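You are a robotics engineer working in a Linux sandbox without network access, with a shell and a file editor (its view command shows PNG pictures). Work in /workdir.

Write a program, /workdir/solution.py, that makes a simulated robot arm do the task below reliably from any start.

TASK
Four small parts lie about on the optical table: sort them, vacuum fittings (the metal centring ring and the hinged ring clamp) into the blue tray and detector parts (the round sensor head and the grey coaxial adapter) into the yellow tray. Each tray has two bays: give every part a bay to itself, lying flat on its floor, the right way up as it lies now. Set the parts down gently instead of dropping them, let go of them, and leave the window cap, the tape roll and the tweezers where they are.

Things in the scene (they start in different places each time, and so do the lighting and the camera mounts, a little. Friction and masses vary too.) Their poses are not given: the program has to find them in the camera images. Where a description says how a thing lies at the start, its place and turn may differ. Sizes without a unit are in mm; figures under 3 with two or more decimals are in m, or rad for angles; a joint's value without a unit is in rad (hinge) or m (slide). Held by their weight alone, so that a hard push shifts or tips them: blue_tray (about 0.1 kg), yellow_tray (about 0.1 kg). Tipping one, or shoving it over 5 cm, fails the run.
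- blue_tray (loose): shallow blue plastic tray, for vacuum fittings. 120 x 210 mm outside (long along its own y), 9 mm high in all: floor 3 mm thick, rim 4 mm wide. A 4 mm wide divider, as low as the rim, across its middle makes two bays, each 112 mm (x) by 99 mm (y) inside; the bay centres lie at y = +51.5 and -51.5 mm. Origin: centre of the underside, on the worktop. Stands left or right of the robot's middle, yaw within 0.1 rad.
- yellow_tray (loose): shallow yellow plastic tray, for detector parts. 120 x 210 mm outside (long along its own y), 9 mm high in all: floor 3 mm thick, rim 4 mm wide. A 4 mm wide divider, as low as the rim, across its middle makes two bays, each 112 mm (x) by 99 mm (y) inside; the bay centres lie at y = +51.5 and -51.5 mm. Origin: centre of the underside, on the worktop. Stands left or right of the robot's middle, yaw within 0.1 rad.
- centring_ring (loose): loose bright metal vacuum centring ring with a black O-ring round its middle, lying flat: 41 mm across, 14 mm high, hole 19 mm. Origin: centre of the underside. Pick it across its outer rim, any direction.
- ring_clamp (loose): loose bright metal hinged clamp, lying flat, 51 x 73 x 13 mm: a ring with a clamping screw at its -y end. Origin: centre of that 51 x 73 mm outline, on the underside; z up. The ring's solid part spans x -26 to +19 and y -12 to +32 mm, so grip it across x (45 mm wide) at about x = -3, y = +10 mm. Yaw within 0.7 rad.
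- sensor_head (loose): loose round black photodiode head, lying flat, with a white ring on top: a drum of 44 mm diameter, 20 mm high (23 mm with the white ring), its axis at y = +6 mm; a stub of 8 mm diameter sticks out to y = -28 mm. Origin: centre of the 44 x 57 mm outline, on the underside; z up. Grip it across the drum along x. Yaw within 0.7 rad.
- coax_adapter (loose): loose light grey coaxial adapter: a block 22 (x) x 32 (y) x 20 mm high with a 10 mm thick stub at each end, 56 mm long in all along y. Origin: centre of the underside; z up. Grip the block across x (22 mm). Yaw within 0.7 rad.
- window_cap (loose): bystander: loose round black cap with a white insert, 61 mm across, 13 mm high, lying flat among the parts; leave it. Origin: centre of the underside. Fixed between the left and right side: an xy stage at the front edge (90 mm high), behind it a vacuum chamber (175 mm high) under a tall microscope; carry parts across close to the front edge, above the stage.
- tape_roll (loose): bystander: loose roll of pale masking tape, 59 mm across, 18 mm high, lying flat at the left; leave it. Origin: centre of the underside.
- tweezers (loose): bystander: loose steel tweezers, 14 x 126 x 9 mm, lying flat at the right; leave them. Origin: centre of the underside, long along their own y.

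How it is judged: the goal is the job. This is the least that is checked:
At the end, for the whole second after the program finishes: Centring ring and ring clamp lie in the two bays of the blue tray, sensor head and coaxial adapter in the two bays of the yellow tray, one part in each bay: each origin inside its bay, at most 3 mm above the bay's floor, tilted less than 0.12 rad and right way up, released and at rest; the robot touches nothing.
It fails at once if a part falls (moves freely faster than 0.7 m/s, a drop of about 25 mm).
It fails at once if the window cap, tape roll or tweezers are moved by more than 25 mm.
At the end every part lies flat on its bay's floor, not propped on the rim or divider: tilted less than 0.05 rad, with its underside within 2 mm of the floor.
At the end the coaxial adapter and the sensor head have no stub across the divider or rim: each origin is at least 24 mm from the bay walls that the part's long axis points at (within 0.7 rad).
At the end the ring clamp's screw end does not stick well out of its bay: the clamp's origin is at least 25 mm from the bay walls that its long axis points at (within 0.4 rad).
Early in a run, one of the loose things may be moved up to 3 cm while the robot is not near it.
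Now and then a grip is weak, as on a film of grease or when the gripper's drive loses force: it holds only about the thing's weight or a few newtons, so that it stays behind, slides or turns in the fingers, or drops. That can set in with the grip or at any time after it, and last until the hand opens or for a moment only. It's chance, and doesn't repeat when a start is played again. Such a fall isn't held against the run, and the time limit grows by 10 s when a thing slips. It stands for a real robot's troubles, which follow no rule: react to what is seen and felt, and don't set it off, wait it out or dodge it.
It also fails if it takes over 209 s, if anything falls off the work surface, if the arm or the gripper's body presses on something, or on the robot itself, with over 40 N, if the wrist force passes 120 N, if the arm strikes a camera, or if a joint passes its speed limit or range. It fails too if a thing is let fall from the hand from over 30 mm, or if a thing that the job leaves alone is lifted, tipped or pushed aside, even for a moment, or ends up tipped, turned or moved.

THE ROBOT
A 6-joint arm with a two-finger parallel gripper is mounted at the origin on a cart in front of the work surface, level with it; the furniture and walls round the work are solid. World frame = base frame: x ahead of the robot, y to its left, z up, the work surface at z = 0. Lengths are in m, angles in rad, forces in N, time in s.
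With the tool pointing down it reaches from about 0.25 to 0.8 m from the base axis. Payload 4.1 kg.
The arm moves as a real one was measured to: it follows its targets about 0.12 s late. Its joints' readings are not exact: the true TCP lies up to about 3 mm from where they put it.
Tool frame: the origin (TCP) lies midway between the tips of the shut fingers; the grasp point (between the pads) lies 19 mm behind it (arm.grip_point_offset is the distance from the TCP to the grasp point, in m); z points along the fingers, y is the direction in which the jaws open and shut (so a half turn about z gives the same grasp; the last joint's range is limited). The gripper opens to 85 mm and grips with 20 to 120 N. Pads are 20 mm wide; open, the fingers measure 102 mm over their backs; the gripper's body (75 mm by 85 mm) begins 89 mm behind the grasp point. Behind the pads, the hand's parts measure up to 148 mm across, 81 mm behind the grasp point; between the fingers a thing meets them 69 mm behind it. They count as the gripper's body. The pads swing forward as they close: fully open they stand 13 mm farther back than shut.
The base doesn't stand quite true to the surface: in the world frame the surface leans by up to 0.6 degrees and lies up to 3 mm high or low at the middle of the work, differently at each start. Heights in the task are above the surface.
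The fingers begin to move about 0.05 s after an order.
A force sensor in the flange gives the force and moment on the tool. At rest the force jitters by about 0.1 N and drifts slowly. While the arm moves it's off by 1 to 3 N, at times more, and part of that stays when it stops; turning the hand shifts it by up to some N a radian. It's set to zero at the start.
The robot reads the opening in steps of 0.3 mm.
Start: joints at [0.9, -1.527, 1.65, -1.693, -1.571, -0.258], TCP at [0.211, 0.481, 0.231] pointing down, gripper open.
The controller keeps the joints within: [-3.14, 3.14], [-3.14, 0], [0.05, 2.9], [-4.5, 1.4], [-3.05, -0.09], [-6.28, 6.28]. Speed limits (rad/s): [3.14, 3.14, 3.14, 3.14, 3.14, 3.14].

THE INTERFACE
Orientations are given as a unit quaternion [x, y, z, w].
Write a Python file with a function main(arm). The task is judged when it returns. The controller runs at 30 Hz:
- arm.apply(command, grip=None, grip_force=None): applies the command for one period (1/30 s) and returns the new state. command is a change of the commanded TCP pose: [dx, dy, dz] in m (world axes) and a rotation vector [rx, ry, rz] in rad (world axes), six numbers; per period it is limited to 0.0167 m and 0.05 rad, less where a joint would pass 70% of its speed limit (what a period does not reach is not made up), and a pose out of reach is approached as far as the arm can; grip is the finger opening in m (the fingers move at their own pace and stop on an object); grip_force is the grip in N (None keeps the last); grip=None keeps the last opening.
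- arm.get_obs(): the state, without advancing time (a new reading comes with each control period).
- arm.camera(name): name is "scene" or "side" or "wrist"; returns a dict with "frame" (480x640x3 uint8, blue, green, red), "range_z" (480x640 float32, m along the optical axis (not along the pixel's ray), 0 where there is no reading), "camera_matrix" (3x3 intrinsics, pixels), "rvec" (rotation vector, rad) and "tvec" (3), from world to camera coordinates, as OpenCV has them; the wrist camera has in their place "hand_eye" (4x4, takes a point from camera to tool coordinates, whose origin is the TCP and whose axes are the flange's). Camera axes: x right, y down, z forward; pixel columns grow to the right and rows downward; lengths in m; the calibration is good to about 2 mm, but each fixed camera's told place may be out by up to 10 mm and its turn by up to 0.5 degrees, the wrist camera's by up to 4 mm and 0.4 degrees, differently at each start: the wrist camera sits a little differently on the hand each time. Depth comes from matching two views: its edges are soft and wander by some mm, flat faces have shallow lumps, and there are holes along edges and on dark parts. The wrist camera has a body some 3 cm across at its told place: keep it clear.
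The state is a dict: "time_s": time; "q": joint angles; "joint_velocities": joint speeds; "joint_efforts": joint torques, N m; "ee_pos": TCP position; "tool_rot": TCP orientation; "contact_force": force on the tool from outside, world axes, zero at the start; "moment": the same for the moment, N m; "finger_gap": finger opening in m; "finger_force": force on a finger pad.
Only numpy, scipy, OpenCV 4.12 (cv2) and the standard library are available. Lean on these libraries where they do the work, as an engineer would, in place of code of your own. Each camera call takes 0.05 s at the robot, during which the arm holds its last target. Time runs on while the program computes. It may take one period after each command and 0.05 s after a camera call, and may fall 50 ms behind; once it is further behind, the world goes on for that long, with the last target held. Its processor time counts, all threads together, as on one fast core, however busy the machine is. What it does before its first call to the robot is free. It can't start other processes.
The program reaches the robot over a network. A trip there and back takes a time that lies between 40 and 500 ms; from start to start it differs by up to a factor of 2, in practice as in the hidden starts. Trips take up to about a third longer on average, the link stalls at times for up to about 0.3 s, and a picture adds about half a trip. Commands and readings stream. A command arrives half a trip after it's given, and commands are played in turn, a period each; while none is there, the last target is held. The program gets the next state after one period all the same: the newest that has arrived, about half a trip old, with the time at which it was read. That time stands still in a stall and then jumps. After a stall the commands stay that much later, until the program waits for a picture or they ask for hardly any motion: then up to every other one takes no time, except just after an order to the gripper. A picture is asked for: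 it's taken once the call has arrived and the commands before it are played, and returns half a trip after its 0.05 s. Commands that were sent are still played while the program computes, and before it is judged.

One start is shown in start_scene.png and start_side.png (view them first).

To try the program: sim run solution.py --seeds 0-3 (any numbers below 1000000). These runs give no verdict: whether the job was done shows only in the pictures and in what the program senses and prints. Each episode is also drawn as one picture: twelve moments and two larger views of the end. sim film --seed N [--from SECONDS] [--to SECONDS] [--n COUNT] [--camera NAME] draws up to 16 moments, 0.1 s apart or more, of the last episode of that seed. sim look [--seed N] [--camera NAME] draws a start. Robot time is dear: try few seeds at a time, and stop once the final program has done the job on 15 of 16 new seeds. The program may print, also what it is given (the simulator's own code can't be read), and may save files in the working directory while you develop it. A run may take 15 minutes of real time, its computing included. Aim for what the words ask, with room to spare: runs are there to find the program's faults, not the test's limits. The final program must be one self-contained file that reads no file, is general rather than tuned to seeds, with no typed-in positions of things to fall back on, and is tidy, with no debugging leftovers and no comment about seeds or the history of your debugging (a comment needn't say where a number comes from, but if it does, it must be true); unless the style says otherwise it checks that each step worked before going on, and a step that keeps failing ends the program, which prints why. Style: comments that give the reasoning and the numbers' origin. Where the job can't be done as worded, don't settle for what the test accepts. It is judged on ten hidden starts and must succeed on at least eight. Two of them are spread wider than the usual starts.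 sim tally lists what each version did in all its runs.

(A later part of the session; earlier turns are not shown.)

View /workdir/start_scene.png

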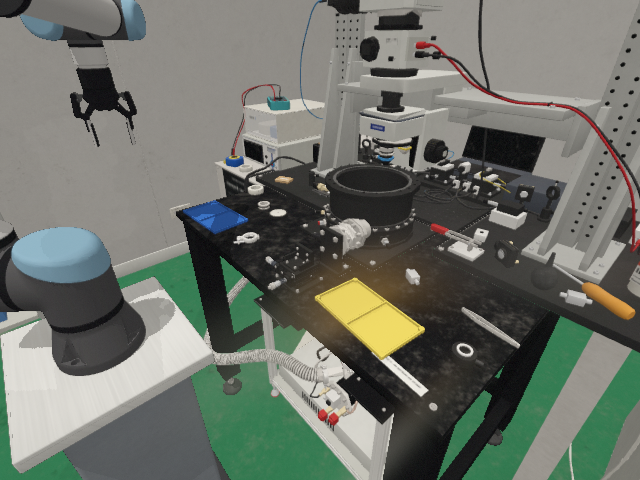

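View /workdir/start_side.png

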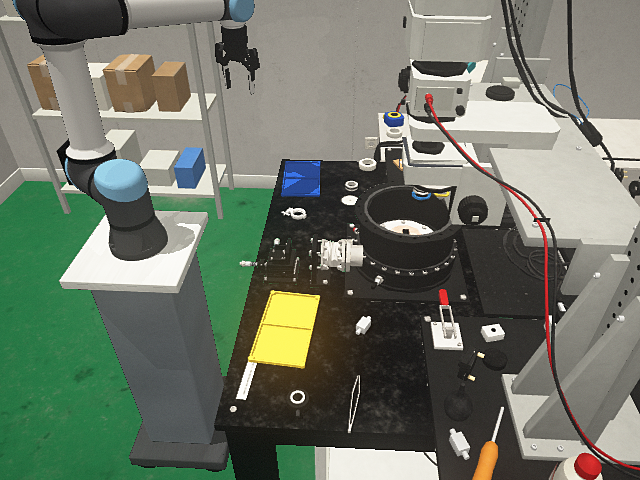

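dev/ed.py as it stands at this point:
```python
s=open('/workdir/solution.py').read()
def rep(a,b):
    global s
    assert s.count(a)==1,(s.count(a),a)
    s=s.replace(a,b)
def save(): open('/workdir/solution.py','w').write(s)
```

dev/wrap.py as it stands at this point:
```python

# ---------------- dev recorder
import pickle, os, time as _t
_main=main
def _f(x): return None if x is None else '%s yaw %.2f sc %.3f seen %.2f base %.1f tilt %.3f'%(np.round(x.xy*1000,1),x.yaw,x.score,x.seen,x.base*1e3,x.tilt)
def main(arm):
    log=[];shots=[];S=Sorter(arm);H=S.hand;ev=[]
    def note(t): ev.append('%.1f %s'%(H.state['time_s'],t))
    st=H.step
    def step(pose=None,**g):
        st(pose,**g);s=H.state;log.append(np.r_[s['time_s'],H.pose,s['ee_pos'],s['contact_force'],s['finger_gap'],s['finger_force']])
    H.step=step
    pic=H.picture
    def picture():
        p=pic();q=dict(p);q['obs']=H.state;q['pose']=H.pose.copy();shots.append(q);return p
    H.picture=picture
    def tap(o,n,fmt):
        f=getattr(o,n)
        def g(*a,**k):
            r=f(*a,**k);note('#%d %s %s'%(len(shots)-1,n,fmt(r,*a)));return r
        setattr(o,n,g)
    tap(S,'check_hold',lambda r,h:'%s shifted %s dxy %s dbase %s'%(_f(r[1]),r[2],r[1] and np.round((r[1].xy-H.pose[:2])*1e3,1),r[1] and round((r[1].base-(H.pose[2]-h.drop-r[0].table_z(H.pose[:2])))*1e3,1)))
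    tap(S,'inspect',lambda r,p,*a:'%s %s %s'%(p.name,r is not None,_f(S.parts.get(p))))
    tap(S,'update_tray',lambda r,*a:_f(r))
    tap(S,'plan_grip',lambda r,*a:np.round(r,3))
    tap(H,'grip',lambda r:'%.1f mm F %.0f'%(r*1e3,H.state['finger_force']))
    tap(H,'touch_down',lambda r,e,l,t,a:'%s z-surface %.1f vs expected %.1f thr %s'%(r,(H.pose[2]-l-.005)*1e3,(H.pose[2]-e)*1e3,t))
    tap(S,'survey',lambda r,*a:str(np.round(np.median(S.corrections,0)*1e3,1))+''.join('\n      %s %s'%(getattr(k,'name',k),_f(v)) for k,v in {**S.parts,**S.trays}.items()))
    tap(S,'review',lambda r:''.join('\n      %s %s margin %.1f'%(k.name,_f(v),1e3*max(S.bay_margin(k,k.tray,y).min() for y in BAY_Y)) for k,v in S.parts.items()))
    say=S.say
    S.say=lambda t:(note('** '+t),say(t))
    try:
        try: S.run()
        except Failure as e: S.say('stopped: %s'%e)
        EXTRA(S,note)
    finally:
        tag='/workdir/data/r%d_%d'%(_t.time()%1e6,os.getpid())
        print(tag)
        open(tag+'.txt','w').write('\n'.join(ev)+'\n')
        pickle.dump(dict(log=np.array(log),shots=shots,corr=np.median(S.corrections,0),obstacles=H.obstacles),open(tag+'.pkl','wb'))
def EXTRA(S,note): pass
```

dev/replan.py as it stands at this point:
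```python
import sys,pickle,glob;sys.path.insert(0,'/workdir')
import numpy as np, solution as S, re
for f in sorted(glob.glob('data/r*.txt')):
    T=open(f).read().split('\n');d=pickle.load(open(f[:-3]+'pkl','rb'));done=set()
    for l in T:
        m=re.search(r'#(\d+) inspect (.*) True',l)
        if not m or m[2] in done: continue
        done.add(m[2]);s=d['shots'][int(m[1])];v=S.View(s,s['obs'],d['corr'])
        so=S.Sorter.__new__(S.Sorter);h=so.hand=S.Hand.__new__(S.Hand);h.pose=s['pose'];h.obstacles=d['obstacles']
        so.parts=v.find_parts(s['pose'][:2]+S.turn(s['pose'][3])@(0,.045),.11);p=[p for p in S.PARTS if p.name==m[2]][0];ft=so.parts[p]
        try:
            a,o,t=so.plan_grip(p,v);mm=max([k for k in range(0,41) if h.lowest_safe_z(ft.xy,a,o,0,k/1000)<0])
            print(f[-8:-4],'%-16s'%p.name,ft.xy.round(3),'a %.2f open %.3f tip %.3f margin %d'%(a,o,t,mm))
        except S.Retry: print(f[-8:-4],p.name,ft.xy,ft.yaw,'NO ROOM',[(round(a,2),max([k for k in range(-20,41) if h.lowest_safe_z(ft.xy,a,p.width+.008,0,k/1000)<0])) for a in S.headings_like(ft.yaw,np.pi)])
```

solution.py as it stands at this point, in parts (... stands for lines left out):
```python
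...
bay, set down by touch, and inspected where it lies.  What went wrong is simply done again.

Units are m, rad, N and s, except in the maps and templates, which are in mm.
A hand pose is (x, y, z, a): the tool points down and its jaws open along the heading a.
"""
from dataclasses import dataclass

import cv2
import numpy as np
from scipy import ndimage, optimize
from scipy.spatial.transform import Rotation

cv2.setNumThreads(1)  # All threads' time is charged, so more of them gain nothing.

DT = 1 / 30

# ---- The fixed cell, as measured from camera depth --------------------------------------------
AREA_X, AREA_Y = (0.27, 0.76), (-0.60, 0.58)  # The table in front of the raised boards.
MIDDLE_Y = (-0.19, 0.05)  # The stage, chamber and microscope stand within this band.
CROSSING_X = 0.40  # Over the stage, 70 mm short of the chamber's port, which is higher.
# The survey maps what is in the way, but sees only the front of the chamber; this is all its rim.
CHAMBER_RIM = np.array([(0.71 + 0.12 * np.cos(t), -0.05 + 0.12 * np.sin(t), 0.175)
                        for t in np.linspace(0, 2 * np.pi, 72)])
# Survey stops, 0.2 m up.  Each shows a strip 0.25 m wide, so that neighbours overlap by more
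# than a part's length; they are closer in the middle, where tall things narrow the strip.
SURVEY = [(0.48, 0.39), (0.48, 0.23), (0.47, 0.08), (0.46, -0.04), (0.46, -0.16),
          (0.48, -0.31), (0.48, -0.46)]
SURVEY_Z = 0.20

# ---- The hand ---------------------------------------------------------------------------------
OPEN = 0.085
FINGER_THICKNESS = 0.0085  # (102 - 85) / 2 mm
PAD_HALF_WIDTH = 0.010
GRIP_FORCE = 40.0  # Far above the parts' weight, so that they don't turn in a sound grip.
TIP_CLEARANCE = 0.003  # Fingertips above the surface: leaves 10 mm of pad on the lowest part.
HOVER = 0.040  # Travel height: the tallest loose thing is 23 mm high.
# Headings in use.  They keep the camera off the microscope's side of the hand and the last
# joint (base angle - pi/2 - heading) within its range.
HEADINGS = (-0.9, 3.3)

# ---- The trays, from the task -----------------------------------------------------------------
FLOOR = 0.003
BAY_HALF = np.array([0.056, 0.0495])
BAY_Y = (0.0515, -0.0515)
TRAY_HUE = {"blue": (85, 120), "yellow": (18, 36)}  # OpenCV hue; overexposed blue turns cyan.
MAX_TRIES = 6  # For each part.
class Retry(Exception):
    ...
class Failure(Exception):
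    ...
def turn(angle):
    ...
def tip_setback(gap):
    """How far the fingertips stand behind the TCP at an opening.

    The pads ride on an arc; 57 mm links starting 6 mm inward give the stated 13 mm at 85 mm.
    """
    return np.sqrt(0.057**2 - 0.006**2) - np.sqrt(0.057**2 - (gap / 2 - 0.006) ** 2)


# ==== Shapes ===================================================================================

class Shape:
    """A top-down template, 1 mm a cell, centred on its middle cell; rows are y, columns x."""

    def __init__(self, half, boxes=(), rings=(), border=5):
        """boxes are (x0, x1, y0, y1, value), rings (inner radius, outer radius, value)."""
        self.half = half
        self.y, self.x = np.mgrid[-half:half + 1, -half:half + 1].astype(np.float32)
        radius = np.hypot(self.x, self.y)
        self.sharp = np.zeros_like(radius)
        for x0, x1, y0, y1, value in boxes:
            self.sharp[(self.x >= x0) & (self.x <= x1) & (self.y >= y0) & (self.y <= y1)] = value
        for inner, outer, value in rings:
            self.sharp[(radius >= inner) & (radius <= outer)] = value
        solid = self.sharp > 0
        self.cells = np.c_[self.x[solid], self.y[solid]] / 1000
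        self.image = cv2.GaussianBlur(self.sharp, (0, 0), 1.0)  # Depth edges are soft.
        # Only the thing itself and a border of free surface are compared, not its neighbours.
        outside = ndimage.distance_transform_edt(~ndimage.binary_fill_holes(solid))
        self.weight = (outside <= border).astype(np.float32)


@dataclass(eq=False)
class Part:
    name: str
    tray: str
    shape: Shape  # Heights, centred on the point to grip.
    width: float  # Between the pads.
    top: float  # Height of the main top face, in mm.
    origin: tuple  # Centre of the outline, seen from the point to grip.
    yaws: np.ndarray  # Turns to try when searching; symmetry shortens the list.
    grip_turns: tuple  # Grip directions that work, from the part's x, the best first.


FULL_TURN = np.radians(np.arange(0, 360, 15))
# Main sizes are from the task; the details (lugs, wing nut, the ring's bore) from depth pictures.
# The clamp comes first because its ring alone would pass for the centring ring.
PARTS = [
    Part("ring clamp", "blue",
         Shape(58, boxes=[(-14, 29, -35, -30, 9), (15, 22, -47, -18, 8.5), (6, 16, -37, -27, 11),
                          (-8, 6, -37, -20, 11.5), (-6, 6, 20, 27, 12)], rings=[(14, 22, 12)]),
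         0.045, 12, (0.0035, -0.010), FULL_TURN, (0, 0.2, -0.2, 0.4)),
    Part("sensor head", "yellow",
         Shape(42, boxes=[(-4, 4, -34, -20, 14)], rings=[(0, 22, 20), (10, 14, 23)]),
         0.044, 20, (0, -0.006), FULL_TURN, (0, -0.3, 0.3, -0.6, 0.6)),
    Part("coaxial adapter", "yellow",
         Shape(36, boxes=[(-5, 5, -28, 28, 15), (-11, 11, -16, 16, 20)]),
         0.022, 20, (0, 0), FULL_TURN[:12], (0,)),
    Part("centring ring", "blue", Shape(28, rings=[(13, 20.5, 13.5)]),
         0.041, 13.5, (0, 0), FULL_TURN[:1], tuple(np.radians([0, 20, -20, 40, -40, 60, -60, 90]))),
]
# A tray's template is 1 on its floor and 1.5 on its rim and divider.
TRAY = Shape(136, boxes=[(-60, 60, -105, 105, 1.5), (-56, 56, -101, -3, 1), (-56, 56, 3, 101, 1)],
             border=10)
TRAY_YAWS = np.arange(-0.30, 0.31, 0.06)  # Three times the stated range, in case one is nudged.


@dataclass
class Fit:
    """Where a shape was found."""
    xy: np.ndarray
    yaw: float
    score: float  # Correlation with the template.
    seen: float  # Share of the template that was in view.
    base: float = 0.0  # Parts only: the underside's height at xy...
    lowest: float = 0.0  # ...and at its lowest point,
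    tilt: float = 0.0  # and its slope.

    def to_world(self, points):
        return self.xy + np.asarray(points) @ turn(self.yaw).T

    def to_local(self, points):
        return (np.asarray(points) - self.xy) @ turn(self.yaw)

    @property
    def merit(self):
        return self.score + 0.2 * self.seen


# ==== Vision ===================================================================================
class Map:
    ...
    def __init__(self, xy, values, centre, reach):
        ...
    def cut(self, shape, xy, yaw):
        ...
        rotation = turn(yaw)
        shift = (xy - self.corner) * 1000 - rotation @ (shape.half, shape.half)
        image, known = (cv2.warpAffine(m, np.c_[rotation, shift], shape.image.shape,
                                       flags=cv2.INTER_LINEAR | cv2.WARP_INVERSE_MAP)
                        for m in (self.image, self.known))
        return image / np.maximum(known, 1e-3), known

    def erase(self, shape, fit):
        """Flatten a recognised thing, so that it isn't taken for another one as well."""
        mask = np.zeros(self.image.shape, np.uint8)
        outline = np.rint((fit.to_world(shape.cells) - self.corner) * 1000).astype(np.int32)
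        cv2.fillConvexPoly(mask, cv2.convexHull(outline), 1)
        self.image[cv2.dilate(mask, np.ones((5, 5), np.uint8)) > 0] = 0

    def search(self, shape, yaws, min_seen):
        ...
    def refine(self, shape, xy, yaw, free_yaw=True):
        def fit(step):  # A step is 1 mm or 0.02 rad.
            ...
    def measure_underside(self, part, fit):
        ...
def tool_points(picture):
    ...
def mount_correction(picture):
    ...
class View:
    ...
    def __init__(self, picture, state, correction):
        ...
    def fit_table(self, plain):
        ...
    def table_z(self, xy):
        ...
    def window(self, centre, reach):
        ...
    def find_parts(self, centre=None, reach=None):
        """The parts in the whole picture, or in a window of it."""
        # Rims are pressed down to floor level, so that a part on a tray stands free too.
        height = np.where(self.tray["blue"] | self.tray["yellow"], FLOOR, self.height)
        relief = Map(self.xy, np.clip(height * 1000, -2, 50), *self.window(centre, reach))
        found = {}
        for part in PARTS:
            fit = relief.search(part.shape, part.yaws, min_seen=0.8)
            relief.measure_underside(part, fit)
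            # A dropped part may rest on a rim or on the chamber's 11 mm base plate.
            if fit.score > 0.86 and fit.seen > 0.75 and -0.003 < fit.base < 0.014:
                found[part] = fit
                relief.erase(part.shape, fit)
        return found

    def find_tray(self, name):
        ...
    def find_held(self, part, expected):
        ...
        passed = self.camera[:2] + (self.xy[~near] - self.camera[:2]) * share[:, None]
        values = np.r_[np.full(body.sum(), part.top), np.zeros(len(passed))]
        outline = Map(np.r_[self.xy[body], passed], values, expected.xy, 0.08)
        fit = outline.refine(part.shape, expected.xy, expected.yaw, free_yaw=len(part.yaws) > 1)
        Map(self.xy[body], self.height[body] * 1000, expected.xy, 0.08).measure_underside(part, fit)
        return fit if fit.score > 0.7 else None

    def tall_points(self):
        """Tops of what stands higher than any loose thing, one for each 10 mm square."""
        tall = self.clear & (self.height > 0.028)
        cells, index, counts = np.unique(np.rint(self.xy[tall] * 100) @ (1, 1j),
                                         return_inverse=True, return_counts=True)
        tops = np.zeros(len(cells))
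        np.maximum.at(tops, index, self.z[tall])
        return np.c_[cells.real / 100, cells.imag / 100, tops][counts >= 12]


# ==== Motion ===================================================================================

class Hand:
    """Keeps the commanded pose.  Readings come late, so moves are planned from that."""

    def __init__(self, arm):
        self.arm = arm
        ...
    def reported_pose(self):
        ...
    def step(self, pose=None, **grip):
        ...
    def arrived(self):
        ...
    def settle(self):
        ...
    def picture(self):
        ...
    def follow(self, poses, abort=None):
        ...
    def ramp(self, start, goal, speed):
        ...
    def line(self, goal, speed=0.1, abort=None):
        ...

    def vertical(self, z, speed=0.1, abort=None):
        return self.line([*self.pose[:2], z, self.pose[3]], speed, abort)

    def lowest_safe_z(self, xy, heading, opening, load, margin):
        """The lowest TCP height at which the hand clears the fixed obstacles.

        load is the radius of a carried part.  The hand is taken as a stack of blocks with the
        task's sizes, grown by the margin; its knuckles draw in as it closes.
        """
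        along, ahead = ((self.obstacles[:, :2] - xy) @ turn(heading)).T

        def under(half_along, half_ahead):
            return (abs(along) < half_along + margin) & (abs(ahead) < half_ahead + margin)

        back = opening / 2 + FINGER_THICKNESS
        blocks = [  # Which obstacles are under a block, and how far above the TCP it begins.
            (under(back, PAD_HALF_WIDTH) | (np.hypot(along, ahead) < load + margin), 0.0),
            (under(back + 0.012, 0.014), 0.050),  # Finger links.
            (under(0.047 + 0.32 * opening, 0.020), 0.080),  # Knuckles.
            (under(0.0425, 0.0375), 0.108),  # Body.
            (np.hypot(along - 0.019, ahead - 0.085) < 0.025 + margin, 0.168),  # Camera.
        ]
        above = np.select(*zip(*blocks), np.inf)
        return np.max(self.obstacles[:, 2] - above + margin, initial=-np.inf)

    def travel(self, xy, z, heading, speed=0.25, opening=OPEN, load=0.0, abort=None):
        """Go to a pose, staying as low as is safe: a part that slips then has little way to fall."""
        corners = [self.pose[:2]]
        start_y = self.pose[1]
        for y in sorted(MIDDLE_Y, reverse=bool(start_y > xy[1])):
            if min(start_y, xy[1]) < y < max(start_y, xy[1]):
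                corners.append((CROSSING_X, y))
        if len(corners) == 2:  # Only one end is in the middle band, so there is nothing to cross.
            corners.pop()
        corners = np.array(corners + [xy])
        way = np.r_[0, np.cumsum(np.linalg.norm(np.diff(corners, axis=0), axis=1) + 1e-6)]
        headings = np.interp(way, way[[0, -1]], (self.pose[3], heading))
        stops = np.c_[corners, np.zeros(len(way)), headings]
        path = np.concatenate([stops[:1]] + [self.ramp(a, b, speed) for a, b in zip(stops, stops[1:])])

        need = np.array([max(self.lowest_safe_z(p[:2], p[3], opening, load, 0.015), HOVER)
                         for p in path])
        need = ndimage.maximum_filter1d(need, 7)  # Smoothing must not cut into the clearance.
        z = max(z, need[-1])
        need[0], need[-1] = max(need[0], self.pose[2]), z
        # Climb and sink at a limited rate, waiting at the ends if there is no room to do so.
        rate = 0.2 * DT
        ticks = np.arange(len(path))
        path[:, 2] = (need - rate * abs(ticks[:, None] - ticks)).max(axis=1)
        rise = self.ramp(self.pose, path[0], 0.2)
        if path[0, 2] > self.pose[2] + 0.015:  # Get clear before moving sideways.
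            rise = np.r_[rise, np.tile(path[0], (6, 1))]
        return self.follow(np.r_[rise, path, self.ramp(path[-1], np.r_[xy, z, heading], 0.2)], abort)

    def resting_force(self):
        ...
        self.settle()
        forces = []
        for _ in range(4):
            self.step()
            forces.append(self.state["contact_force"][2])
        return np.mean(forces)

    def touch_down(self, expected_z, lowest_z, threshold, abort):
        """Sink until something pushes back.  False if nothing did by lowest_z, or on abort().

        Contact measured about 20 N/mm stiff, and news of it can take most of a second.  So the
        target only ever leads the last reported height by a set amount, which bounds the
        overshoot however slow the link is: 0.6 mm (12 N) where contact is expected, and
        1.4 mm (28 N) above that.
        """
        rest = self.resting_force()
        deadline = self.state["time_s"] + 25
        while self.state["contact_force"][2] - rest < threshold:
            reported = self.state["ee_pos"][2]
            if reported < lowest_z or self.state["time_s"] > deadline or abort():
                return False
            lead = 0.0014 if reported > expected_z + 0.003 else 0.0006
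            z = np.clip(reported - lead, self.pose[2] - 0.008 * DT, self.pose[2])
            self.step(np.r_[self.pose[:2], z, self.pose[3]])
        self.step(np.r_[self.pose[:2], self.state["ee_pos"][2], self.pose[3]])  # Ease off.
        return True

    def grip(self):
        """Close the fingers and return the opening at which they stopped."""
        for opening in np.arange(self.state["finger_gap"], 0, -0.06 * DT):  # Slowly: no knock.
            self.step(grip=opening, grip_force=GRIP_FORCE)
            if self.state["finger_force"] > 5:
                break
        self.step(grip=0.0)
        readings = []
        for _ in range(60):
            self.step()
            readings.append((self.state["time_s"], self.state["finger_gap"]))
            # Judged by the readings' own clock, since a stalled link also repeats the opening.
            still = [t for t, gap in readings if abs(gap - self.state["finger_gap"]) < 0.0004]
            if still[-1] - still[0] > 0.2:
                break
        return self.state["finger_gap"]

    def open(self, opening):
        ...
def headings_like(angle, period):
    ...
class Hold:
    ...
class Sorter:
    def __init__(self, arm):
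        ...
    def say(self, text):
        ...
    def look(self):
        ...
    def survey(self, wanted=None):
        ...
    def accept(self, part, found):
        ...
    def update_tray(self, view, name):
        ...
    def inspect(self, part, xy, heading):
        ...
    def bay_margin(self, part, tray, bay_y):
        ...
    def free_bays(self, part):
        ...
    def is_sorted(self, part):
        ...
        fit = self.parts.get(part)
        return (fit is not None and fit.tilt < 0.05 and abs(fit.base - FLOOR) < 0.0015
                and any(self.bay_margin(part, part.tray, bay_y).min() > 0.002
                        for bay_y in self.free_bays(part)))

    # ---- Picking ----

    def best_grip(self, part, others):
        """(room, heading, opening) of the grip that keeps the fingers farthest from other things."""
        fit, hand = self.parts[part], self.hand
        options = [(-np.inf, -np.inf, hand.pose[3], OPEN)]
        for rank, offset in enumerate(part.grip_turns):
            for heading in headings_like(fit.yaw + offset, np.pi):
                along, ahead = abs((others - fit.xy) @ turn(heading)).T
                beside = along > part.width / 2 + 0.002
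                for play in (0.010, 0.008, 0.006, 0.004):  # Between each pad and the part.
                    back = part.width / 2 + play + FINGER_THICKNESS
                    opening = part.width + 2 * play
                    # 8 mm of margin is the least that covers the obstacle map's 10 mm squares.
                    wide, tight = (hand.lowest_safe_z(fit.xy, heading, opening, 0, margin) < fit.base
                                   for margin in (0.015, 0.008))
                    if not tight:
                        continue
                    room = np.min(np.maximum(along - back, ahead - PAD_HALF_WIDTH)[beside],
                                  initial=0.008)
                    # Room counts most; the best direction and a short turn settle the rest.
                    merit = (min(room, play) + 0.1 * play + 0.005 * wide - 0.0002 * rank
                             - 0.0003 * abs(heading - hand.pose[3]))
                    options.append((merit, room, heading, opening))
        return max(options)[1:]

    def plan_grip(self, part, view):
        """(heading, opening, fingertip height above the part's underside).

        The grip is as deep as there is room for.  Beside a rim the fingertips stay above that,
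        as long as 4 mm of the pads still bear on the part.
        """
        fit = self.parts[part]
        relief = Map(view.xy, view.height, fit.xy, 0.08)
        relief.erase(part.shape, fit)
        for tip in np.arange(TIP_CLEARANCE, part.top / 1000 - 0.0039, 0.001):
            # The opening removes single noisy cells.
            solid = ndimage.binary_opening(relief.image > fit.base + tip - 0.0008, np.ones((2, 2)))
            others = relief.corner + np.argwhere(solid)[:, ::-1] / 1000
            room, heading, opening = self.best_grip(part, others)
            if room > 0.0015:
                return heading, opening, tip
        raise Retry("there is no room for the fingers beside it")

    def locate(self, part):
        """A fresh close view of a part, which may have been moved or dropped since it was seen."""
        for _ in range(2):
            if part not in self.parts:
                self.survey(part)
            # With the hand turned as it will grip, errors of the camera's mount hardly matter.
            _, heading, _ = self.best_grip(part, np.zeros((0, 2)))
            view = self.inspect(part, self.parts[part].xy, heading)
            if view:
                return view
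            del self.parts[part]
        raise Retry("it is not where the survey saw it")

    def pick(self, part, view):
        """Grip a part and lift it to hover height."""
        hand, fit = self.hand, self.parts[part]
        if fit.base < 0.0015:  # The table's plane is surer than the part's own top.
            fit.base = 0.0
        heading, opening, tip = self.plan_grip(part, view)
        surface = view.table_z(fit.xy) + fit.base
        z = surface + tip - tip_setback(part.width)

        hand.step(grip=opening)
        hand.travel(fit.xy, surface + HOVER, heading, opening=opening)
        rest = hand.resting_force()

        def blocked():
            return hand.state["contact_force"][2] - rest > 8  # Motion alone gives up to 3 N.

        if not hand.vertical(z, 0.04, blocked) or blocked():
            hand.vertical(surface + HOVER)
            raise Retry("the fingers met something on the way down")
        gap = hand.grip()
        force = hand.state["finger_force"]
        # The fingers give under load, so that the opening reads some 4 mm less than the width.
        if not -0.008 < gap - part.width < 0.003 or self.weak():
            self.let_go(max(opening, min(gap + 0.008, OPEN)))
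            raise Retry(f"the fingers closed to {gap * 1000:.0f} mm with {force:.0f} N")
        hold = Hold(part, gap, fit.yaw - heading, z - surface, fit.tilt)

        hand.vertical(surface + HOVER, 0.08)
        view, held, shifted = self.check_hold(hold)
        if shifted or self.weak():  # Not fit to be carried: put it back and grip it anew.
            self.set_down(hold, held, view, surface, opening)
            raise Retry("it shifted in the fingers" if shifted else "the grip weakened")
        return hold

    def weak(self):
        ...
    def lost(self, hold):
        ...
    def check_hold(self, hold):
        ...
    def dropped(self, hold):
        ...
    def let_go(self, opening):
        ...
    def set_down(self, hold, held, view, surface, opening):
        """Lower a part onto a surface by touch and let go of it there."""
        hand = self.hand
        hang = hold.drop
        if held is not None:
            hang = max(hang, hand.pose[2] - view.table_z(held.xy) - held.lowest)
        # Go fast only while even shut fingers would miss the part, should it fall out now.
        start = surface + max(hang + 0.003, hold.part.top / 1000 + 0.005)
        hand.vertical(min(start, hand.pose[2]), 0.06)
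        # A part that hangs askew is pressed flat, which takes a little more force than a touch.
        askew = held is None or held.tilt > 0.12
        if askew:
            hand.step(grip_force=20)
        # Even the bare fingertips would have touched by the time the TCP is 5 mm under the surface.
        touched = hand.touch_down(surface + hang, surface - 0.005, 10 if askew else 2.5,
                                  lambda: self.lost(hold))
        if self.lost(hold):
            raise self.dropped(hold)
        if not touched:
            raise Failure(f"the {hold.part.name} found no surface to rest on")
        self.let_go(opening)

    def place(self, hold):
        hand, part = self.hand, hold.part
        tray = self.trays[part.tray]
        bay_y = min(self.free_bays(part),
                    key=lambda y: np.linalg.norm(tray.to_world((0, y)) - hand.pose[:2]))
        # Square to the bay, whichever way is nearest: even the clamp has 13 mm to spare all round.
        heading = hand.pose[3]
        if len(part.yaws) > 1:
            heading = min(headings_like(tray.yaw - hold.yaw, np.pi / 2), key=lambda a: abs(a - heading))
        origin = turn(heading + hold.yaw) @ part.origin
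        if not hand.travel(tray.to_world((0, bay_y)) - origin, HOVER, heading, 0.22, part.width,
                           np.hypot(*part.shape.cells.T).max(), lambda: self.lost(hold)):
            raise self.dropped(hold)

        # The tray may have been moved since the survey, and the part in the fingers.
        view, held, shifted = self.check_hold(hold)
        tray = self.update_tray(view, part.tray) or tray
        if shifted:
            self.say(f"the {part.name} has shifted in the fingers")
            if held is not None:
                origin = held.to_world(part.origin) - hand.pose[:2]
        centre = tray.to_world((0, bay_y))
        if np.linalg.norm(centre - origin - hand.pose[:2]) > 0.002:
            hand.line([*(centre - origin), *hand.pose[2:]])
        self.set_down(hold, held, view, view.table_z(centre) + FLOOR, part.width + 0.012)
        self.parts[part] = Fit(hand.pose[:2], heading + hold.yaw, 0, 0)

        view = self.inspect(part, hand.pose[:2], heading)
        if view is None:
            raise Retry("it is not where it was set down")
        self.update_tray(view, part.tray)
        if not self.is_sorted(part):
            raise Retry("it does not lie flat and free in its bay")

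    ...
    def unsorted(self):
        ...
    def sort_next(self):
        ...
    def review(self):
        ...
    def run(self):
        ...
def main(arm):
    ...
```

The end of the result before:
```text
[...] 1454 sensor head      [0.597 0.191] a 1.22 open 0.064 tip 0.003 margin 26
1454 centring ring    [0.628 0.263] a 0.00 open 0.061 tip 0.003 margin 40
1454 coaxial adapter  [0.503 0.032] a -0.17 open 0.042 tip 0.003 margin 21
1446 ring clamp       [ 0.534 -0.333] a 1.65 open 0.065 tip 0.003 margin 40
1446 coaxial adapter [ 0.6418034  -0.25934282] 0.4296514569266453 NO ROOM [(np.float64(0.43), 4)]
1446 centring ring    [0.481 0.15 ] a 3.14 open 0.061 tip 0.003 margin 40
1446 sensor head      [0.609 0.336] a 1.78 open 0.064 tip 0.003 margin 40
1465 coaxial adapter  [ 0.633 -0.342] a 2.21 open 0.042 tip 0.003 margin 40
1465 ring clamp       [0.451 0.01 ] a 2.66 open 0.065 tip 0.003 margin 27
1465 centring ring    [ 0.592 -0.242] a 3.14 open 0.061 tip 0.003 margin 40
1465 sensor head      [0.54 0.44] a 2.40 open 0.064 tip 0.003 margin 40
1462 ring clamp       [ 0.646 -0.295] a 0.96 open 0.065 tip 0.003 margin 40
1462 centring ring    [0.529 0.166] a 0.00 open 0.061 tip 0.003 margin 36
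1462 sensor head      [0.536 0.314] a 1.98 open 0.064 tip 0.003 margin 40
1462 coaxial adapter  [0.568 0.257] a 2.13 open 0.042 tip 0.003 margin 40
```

```bash
cd /workdir; cat > dev/env.py <<'E'
import sys,pickle,glob;sys.path.insert(0,'/workdir')
import numpy as np, solution as S, cv2
d=pickle.load(open('data/r217648_1462.pkl','rb'));seen=set();ims=[]
for s in d['shots']:
    g=round(s['obs']['finger_gap']*100)
    if g in seen: continue
    seen.add(g);t,v=S.tool_points(s);t=(t[v]+d['corr'])*1000;t=t[t[:,2]<-20];t=t[(t[:,0]>0)]
    print('gap',round(s['obs']['finger_gap']*1e3),[(z,int(np.percentile(abs(t[m,1]),99.5)),int(np.percentile(t[m,0],99))) for z in range(30,150,10) if (m:=abs(-t[:,2]-z)<5).sum()>50])
    im=np.full((450,600,3),255,np.uint8);im[::30]=200;im[:,::30]=200;im[(t[:,2]*3+450).astype(int).clip(0,449),(t[:,1]*3+300).astype(int).clip(0,599)]=0;ims.append(im)
d=pickle.load(open('data/r217339_1414.pkl','rb'));s=d['shots'][7];v=S.View(s,s['obs'],d['corr'])
for s in d['shots'][3:8]:
    v=S.View(s,s['obs'],d['corr']);m=v.flat&v.clear
    print([(y,int(1e3*v.z[k].max())) for y in range(-190,-125,5) if (k:=m&(abs(v.xy[:,1]*1e3-y)<2.5)&(v.xy[:,0]>.45)&(v.xy[:,0]<.505)).sum()>2])
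cv2.imwrite('pics/a.png',np.hstack(ims[:3]))
E
python3 dev/env.py
```

View /workdir/pics/a.png

```bash
cd /workdir; sim film --seed 8 --from 14 --to 18 --n 2 --camera side
```

```text
gap 85 [(30, 51, 10), (40, 50, 10), (50, 55, 10), (60, 57, 10), (70, 58, 10), (80, 60, 10), (90, 73, 13), (100, 73, 13), (110, 72, 17), (120, 39, 17)]
gap 85 [(30, 52, 10), (40, 51, 10), (50, 58, 10), (60, 59, 10), (70, 58, 10), (80, 63, 10), (90, 74, 13), (100, 73, 13), (110, 72, 17), (120, 39, 17)]
gap 41 [(30, 139, 117), (40, 131, 107), (50, 34, 10), (60, 35, 10), (70, 56, 10), (80, 61, 13), (90, 56, 13), (100, 61, 17), (110, 59, 17), (120, 25, 17)]
gap 19 [(30, 24, 10), (40, 25, 10), (50, 22, 10), (60, 23, 10), (70, 47, 11), (80, 49, 13), (90, 50, 13), (100, 54, 17), (110, 55, 17), (120, 21, 17)]
[]
[(-190, 1), (-185, 1), (-180, 1), (-175, 1), (-170, 1), (-165, 1), (-160, 1), (-155, 1), (-150, 0), (-145, 116), (-140, 116), (-135, 116), (-130, 116)]
[(-190, 1), (-185, 2), (-180, 2), (-175, 1), (-170, 2), (-165, 3), (-160, 2), (-155, 1), (-150, 2)]
[]
[(-190, 1), (-185, 2), (-180, 2), (-175, 2), (-170, 3), (-165, 1), (-160, 2), (-155, 2), (-150, 117), (-145, 117), (-140, 64), (-135, 64), (-130, 2)]
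```

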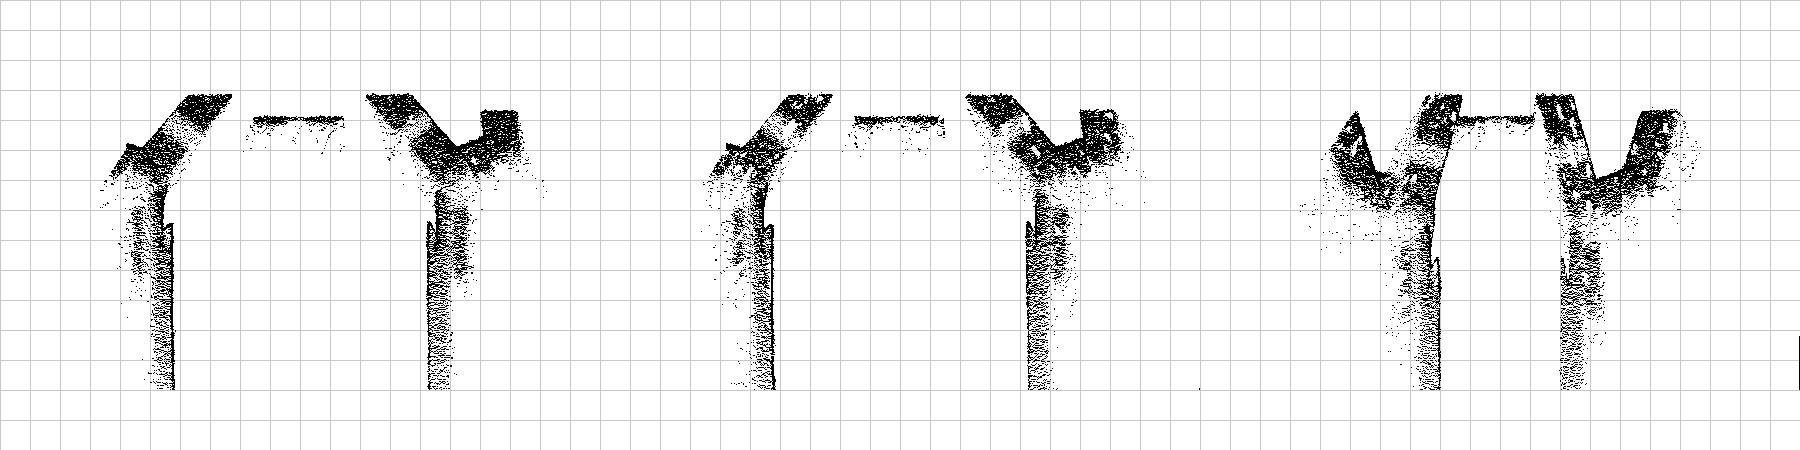

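```text
picture: /workdir/pics/part_0_8.png
```

```bash
cd /workdir; python3 - <<'E'
import sys;sys.path.insert(0,'dev')
from ed import *
import ed
rep('''# Headings in use.  They keep the camera off the microscope's side of the hand and the last
# joint (base angle - pi/2 - heading) within its range.
HEADINGS = (-0.9, 3.3)''','''# Headings in use: a full turn, placed so that the last joint (base angle - pi/2 - heading)
# stays within its range everywhere over the table.
HEADINGS = (-3.0, 3.3)''')
rep('''    width: float  # Between the pads.
''','')
rep('''    grip_turns: tuple  # Grip directions that work, from the part's x, the best first.
''','''    grips: list  # (turn from the part's x, width between the pads); the turned ones are for tight spots.
''')
rep("0.045, 12, (0.0035, -0.010), FULL_TURN, (0, 0.2, -0.2, 0.4))","12, (0.0035, -0.010), FULL_TURN, [(a, 0.045) for a in (0, -0.2, 0.25, 0.5)])")
rep("0.044, 20, (0, -0.006), FULL_TURN, (0, -0.3, 0.3, -0.6, 0.6))","20, (0, -0.006), FULL_TURN, [(a, 0.044) for a in (0, -0.35, 0.35, -0.7, 0.7)])")
rep("0.022, 20, (0, 0), FULL_TURN[:12], (0,))","20, (0, 0), FULL_TURN[:12], [(0, 0.022), (np.pi / 2, 0.056)])")
rep("0.041, 13.5, (0, 0), FULL_TURN[:1], tuple(np.radians([0, 20, -20, 40, -40, 60, -60, 90])))","13.5, (0, 0), FULL_TURN[:1], [(a, 0.041) for a in np.radians(range(-80, 90, 20))])")
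a=ed.s.index("    def tall_points(");b=ed.s.index("# ==== Motion")
ed.s=ed.s[:a]+'''    def tall_points(self):
        """Tops of what stands higher than any loose thing, one for each 5 mm square."""
        tall = self.clear & self.flat & (self.height > 0.028)
        cells, index, counts = np.unique(np.rint(self.xy[tall] * 200) @ (1, 1j),
                                         return_inverse=True, return_counts=True)
        tops = np.zeros(len(cells))
        np.maximum.at(tops, index, self.z[tall])
        return np.c_[cells.real / 200, cells.imag / 200, tops][counts >= 4]


'''+ed.s[b:]
rep("np.linspace(0, 2 * np.pi, 72)","np.linspace(0, 2 * np.pi, 150)")
rep('''The hand is taken as a stack of blocks with the
        task's sizes, grown by the margin; its knuckles draw in as it closes.''','''The hand is taken as a stack of blocks, grown by
        the margin.  Their sizes are from the task and from the wrist camera's view of the hand.''')
rep('''            (under(back + 0.012, 0.014), 0.050),  # Finger links.
            (under(0.047 + 0.32 * opening, 0.020), 0.080),  # Knuckles.
''','''            (under(back + 0.008, PAD_HALF_WIDTH), 0.045),  # Finger backs.
            (under(0.050 + 0.29 * opening, 0.014), 0.075),  # Knuckles.
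            (under(0.0425, 0.019), 0.090),  # Inner links.
''')
rep("< 0.025 + margin, 0.168)","< 0.020 + margin, 0.170)")
rep('''    def travel(self,''','''    def clearance(self, xy, z, heading, opening):
        """How far the hand stays from the fixed obstacles at a pose, in steps of 3 mm up to 15."""
        return next((margin for margin in (0.015, 0.012, 0.009, 0.006, 0.003)
                     if self.lowest_safe_z(xy, heading, opening, 0, margin) < z), 0)

    def travel(self,''')
a=ed.s.index("    def touch_down(");b=ed.s.index("    def grip(self)")
ed.s=ed.s[:a]+'''    def creep(self, lowest_z, threshold, expected_z=-np.inf, abort=None):
        """Sink until something pushes back (True), or else to lowest_z or until abort() (False).

        Contact measured about 20 N/mm stiff, and news of it can take most of a second.  So the
        target only ever leads the last reported height by a set amount, which bounds the
        overshoot however slow the link is: 1.4 mm (28 N), and 0.6 mm (12 N) near the height at
        which contact is expected.
        """
        rest = self.resting_force()
        deadline = self.state["time_s"] + 30
        while self.state["contact_force"][2] - rest < threshold:
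            reported = self.state["ee_pos"][2]
            if reported < lowest_z + 0.0003 or (abort and abort()):
                return False
            if self.state["time_s"] > deadline:
                raise Failure("the arm does not move down")
            lead = 0.0014 if reported > expected_z + 0.003 else 0.0006
            z = np.clip(max(reported - lead, lowest_z), self.pose[2] - 0.008 * DT, self.pose[2])
            self.step(np.r_[self.pose[:2], z, self.pose[3]])
        self.step(np.r_[self.pose[:2], self.state["ee_pos"][2], self.pose[3]])  # Ease off.
        return True

    def descend(self, z, tight):
        """Go down to z, slowly if space is tight.  False if something was in the way."""
        threshold = 6  # Motion alone puts up to 3 N on the sensor.
        if tight:
            return not self.creep(z, threshold)
        rest = self.resting_force()
        return self.vertical(z, 0.04, lambda: self.state["contact_force"][2] - rest > threshold)

'''+ed.s[b:]
rep('''@dataclass
class Hold:
    """A gripped part."""
    part: Part
    gap: float
''','''@dataclass
class Grip:
    """A way to grip a part."""
    heading: float
    width: float  # Of the part, between the pads.
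    opening: float  # On the way down.
    room: float  # Between the fingers and the nearest other thing.
    clearance: float  # Between the rest of the hand and the fixed obstacles.
    merit: float


@dataclass
class Hold:
    """A gripped part."""
    part: Part
    width: float
    gap: float  # As read; the fingers give under load.
''')
a=ed.s.index("    def best_grip(");b=ed.s.index("    def plan_grip(")
ed.s=ed.s[:a]+'''    def possible_grips(self, part):
        """The grips that clear the fixed obstacles."""
        fit, hand = self.parts[part], self.hand
        grips = []
        for offset, width in part.grips:
            for heading in headings_like(fit.yaw + offset, np.pi):
                for play in (0.010, 0.008, 0.006, 0.004):  # Between each pad and the part.
                    opening = width + 2 * play
                    clearance = hand.clearance(fit.xy, fit.base, heading, opening)
                    # Space counts most; the stated direction and a short turn settle the rest.
                    merit = (0.5 * clearance + 0.1 * play - 0.002 * abs(offset)
                             - 0.0003 * abs(heading - hand.pose[3]))
                    if clearance:
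                        grips.append(Grip(heading, width, opening, play, clearance, merit))
        return grips

'''+ed.s[b:]
rep('''"""(heading, opening, fingertip height above the part's underside).''','''"""The best grip, and the fingertips' height above the part's underside.''')
rep('''        relief.erase(part.shape, fit)
        for tip in''','''        relief.erase(part.shape, fit, spread=3)
        grips = self.possible_grips(part)
        for tip in''')
rep('''            others = relief.corner + np.argwhere(solid)[:, ::-1] / 1000
            room, heading, opening = self.best_grip(part, others)
            if room > 0.0015:
                return heading, opening, tip
''','''            others = relief.corner + np.argwhere(solid)[:, ::-1] / 1000 - fit.xy
            options = []
            for grip in grips:
                along, ahead = abs(others @ turn(grip.heading)).T
                outside = np.maximum(along - grip.opening / 2 - FINGER_THICKNESS, ahead - PAD_HALF_WIDTH)
                # Room beyond the play that is left on the part's side gains nothing.
                room = np.min(outside[along > grip.width / 2 + 0.002],
                              initial=min((grip.opening - grip.width) / 2, 0.008))
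                if room > 0.0015:
                    options.append((grip.merit + room, grip))
            if options:
                return max(options, key=lambda option: option[0])[1], tip
''')
rep("    room: float  # Between the fingers and the nearest other thing.\n","")
rep("Grip(heading, width, opening, play, clearance, merit)","Grip(heading, width, opening, clearance, merit)")
rep("Between the rest of the hand and","Between the hand and")
rep("def erase(self, shape, fit):","def erase(self, shape, fit, spread=2):")
rep("np.ones((5, 5), np.uint8)) > 0] = 0","np.ones((2 * spread + 1,) * 2, np.uint8)) > 0] = 0")
rep('''            _, heading, _ = self.best_grip(part, np.zeros((0, 2)))
''','''            grips = self.possible_grips(part)
            heading = max(grips, key=lambda grip: grip.merit).heading if grips else self.hand.pose[3]
''')
a=ed.s.index("        heading, opening, tip = self.plan_grip");b=ed.s.index("    def weak(")
ed.s=ed.s[:a]+'''        grip, tip = self.plan_grip(part, view)
        surface = view.table_z(fit.xy) + fit.base
        z = surface + tip - tip_setback(grip.width)

        hand.step(grip=grip.opening)
        hand.travel(fit.xy, surface + HOVER, grip.heading, opening=grip.opening)
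        if not hand.descend(z, tight=grip.clearance < 0.009 or fit.base > 0):
            hand.vertical(hand.pose[2] + 0.03)
            raise Retry("the hand met something on the way down")
        gap = hand.grip()
        force = hand.state["finger_force"]
        # In a sound grip the opening reads 3 to 5 mm less than the width.
        if not -0.008 < gap - grip.width < 0.003 or self.weak():
            self.let_go(max(grip.opening, min(gap + 0.008, OPEN)))
            raise Retry(f"the fingers closed to {gap * 1000:.0f} mm with {force:.0f} N")
        hold = Hold(part, grip.width, gap, fit.yaw - grip.heading, z - surface, fit.tilt)

        hand.vertical(surface + HOVER, 0.08)
        view, held, shifted = self.check_hold(hold)
        if shifted or self.weak():  # Not fit to be carried: put it back and grip it anew.
            self.set_down(hold, held, view, surface, grip.opening)
            raise Retry("it shifted in the fingers" if shifted else "the grip weakened")
        return hold

'''+ed.s[b:]
rep('''hand.touch_down(surface + hang, surface - 0.005, 10 if askew else 2.5,
                                  lambda: self.lost(hold))''','''hand.creep(surface - 0.005, 10 if askew else 2.5, surface + hang, lambda: self.lost(hold))''')
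rep('''        # Square to the bay, whichever way is nearest: even the clamp has 13 mm to spare all round.
        heading = hand.pose[3]
        if len(part.yaws) > 1:
            heading = min(headings_like(tray.yaw - hold.yaw, np.pi / 2), key=lambda a: abs(a - heading))
        origin = turn(heading + hold.yaw) @ part.origin
        if not hand.travel(tray.to_world((0, bay_y)) - origin, HOVER, heading, 0.22, part.width,
''','''        centre, opening = tray.to_world((0, bay_y)), hold.width + 0.012
        # Square to the bay, lengthwise or across: either way even the clamp has 13 mm to spare.
        # Of those headings, the nearest one that keeps the hand well off the fixed obstacles.
        heading = max(headings_like(tray.yaw - hold.yaw, np.pi / 2), key=lambda a: (
            hand.clearance(centre - turn(a + hold.yaw) @ part.origin, FLOOR, a, opening),
            -abs(a - hand.pose[3])))
        origin = turn(heading + hold.yaw) @ part.origin
        if not hand.travel(centre - origin, HOVER, heading, 0.22, hold.width,
''')
rep("FLOOR, part.width + 0.012)","FLOOR, opening)")
save()
w=open('dev/wrap.py').read()
w=w.replace("""tap(H,'touch_down',lambda r,e,l,t,a:'%s z-surface %.1f vs expected %.1f thr %s'%(r,(H.pose[2]-l-.005)*1e3,(H.pose[2]-e)*1e3,t))""","""tap(H,'creep',lambda r,l,t,e=0,a=0:'%s z-surface %.1f vs expected %.1f thr %s'%(r,(H.pose[2]-l-.005)*1e3,(H.pose[2]-e)*1e3,t))""")
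w=w.replace("lambda r,*a:np.round(r,3))","lambda r,*a:'a %.2f w %.3f open %.3f clr %.3f tip %.3f'%(r[0].heading,r[0].width,r[0].opening,r[0].clearance,r[1]))")
open('dev/wrap.py','w').write(w)
w=open('dev/replan.py').read()
w=w.replace("done=set()","done=set();obs=np.concatenate([S.CHAMBER_RIM]+[S.View(s,s['obs'],d['corr']).tall_points() for s in d['shots'][:7]]);OB.append(obs)").replace("d['obstacles']","obs").replace("import numpy as np,","OB=[]\nimport time,numpy as np,")
w=w.replace("a,o,t=so.plan_grip(p,v);","t0=time.process_time();g,t=so.plan_grip(p,v);t0=time.process_time()-t0;a,o=g.heading,g.opening;").replace("%(a,o,t,mm))","%(a,o,t,mm),'w',g.width,'t %.2f'%t0,len(obs))")
w+='''
import cv2
ims=[]
for o in OB[:4]:
    im=np.zeros((500,500,3),np.uint8)
    for x,y,z in o[np.argsort(o[:,2])]: cv2.circle(im,(int((.25-y)*1000),int((.78-x)*1000)),3,cv2.applyColorMap(np.uint8([[min(z/.2,1)*255]]),cv2.COLORMAP_TURBO)[0,0].tolist(),-1)
    ims.append(im)
cv2.imwrite('pics/a.png',np.hstack(ims))
for o in OB: print(o[(o[:,0]<.69)&((o[:,1]>.17)|(o[:,1]<-.2))])
'''
open('dev/replan.py','w').write(w)
E
OPENBLAS_NUM_THREADS=1 python3 dev/replan.py
```

View /workdir/pics/a.png

```text
1414 coaxial adapter  [ 0.459 -0.212] a -0.22 open 0.076 tip 0.003 margin 33 w 0.056 t 0.03 1652
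1414 centring ring    [0.472 0.078] a 0.00 open 0.061 tip 0.003 margin 40 w 0.041 t 0.04 1652
1414 sensor head      [0.482 0.16 ] a -0.49 open 0.064 tip 0.003 margin 40 w 0.044 t 0.03 1652
1414 ring clamp       [0.612 0.34 ] a 0.61 open 0.065 tip 0.003 margin 40 w 0.045 t 0.03 1652
1412 ring clamp       [ 0.629 -0.307] a -0.13 open 0.065 tip 0.003 margin 40 w 0.045 t 0.02 1616
1412 centring ring    [ 0.457 -0.217] a 0.00 open 0.061 tip 0.003 margin 29 w 0.041 t 0.05 1616
1412 sensor head      [0.433 0.027] a 1.47 open 0.064 tip 0.003 margin 23 w 0.044 t 0.04 1616
1412 coaxial adapter  [0.637 0.323] a 0.16 open 0.042 tip 0.003 margin 40 w 0.022 t 0.02 1616
1411 centring ring    [ 0.523 -0.449] a 0.00 open 0.061 tip 0.003 margin 40 w 0.041 t 0.03 1609
1411 sensor head      [ 0.649 -0.278] a 0.28 open 0.064 tip 0.003 margin 15 w 0.044 t 0.03 1609
1411 ring clamp       [0.568 0.219] a 0.18 open 0.065 tip 0.003 margin 40 w 0.045 t 0.03 1609
1411 coaxial adapter  [0.566 0.339] a -0.36 open 0.042 tip 0.003 margin 40 w 0.022 t 0.02 1609
1413 sensor head      [ 0.612 -0.352] a -0.32 open 0.064 tip 0.003 margin 40 w 0.044 t 0.03 1585
1413 centring ring    [0.407 0.123] a 0.00 open 0.061 tip 0.003 margin 40 w 0.041 t 0.03 1585
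1413 coaxial adapter  [0.536 0.179] a -0.78 open 0.042 tip 0.003 margin 40 w 0.022 t 0.03 1585
1413 ring clamp       [0.56  0.306] a 0.55 open 0.065 tip 0.003 margin 40 w 0.045 t 0.03 1585
1454 ring clamp       [ 0.527 -0.266] a 0.58 open 0.065 tip 0.003 margin 40 w 0.045 t 0.03 1761
1454 sensor head      [0.597 0.191] a 0.62 open 0.064 tip 0.003 margin 30 w 0.044 t 0.03 1761
1454 centring ring    [0.628 0.263] a 0.00 open 0.061 tip 0.003 margin 40 w 0.041 t 0.04 1761
1454 coaxial adapter  [0.503 0.032] a -0.17 open 0.042 tip 0.003 margin 20 w 0.022 t 0.03 1761
1446 ring clamp       [ 0.534 -0.333] a 1.65 open 0.065 tip 0.003 margin 40 w 0.045 t 0.03 1616
1446 coaxial adapter  [ 0.642 -0.259] a -2.71 open 0.042 tip 0.003 margin 31 w 0.022 t 0.02 1616
1446 centring ring    [0.481 0.15 ] a 3.14 open 0.061 tip 0.003 margin 40 w 0.041 t 0.04 1616
1446 sensor head      [0.609 0.336] a 1.78 open 0.064 tip 0.003 margin 40 w 0.044 t 0.03 1616
1465 coaxial adapter  [ 0.633 -0.342] a 2.21 open 0.042 tip 0.003 margin 40 w 0.022 t 0.02 1609
1465 ring clamp       [0.451 0.01 ] a 2.66 open 0.065 tip 0.003 margin 27 w 0.045 t 0.03 1609
1465 centring ring    [ 0.592 -0.242] a 3.14 open 0.061 tip 0.003 margin 40 w 0.041 t 0.04 1609
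1465 sensor head      [0.54 0.44] a 2.40 open 0.064 tip 0.003 margin 40 w 0.044 t 0.02 1609
1462 ring clamp       [ 0.646 -0.295] a 0.96 open 0.065 tip 0.003 margin 40 w 0.045 t 0.03 1698
1462 centring ring    [0.529 0.166] a 0.00 open 0.061 tip 0.003 margin 40 w 0.041 t 0.04 1698
1462 sensor head      [0.536 0.314] a 1.98 open 0.064 tip 0.003 margin 40 w 0.044 t 0.03 1698
1462 coaxial adapter  [0.568 0.257] a 2.13 open 0.042 tip 0.003 margin 40 w 0.022 t 0.02 1698
[]
[]
[]
[]
[]
[]
[]
[]
```

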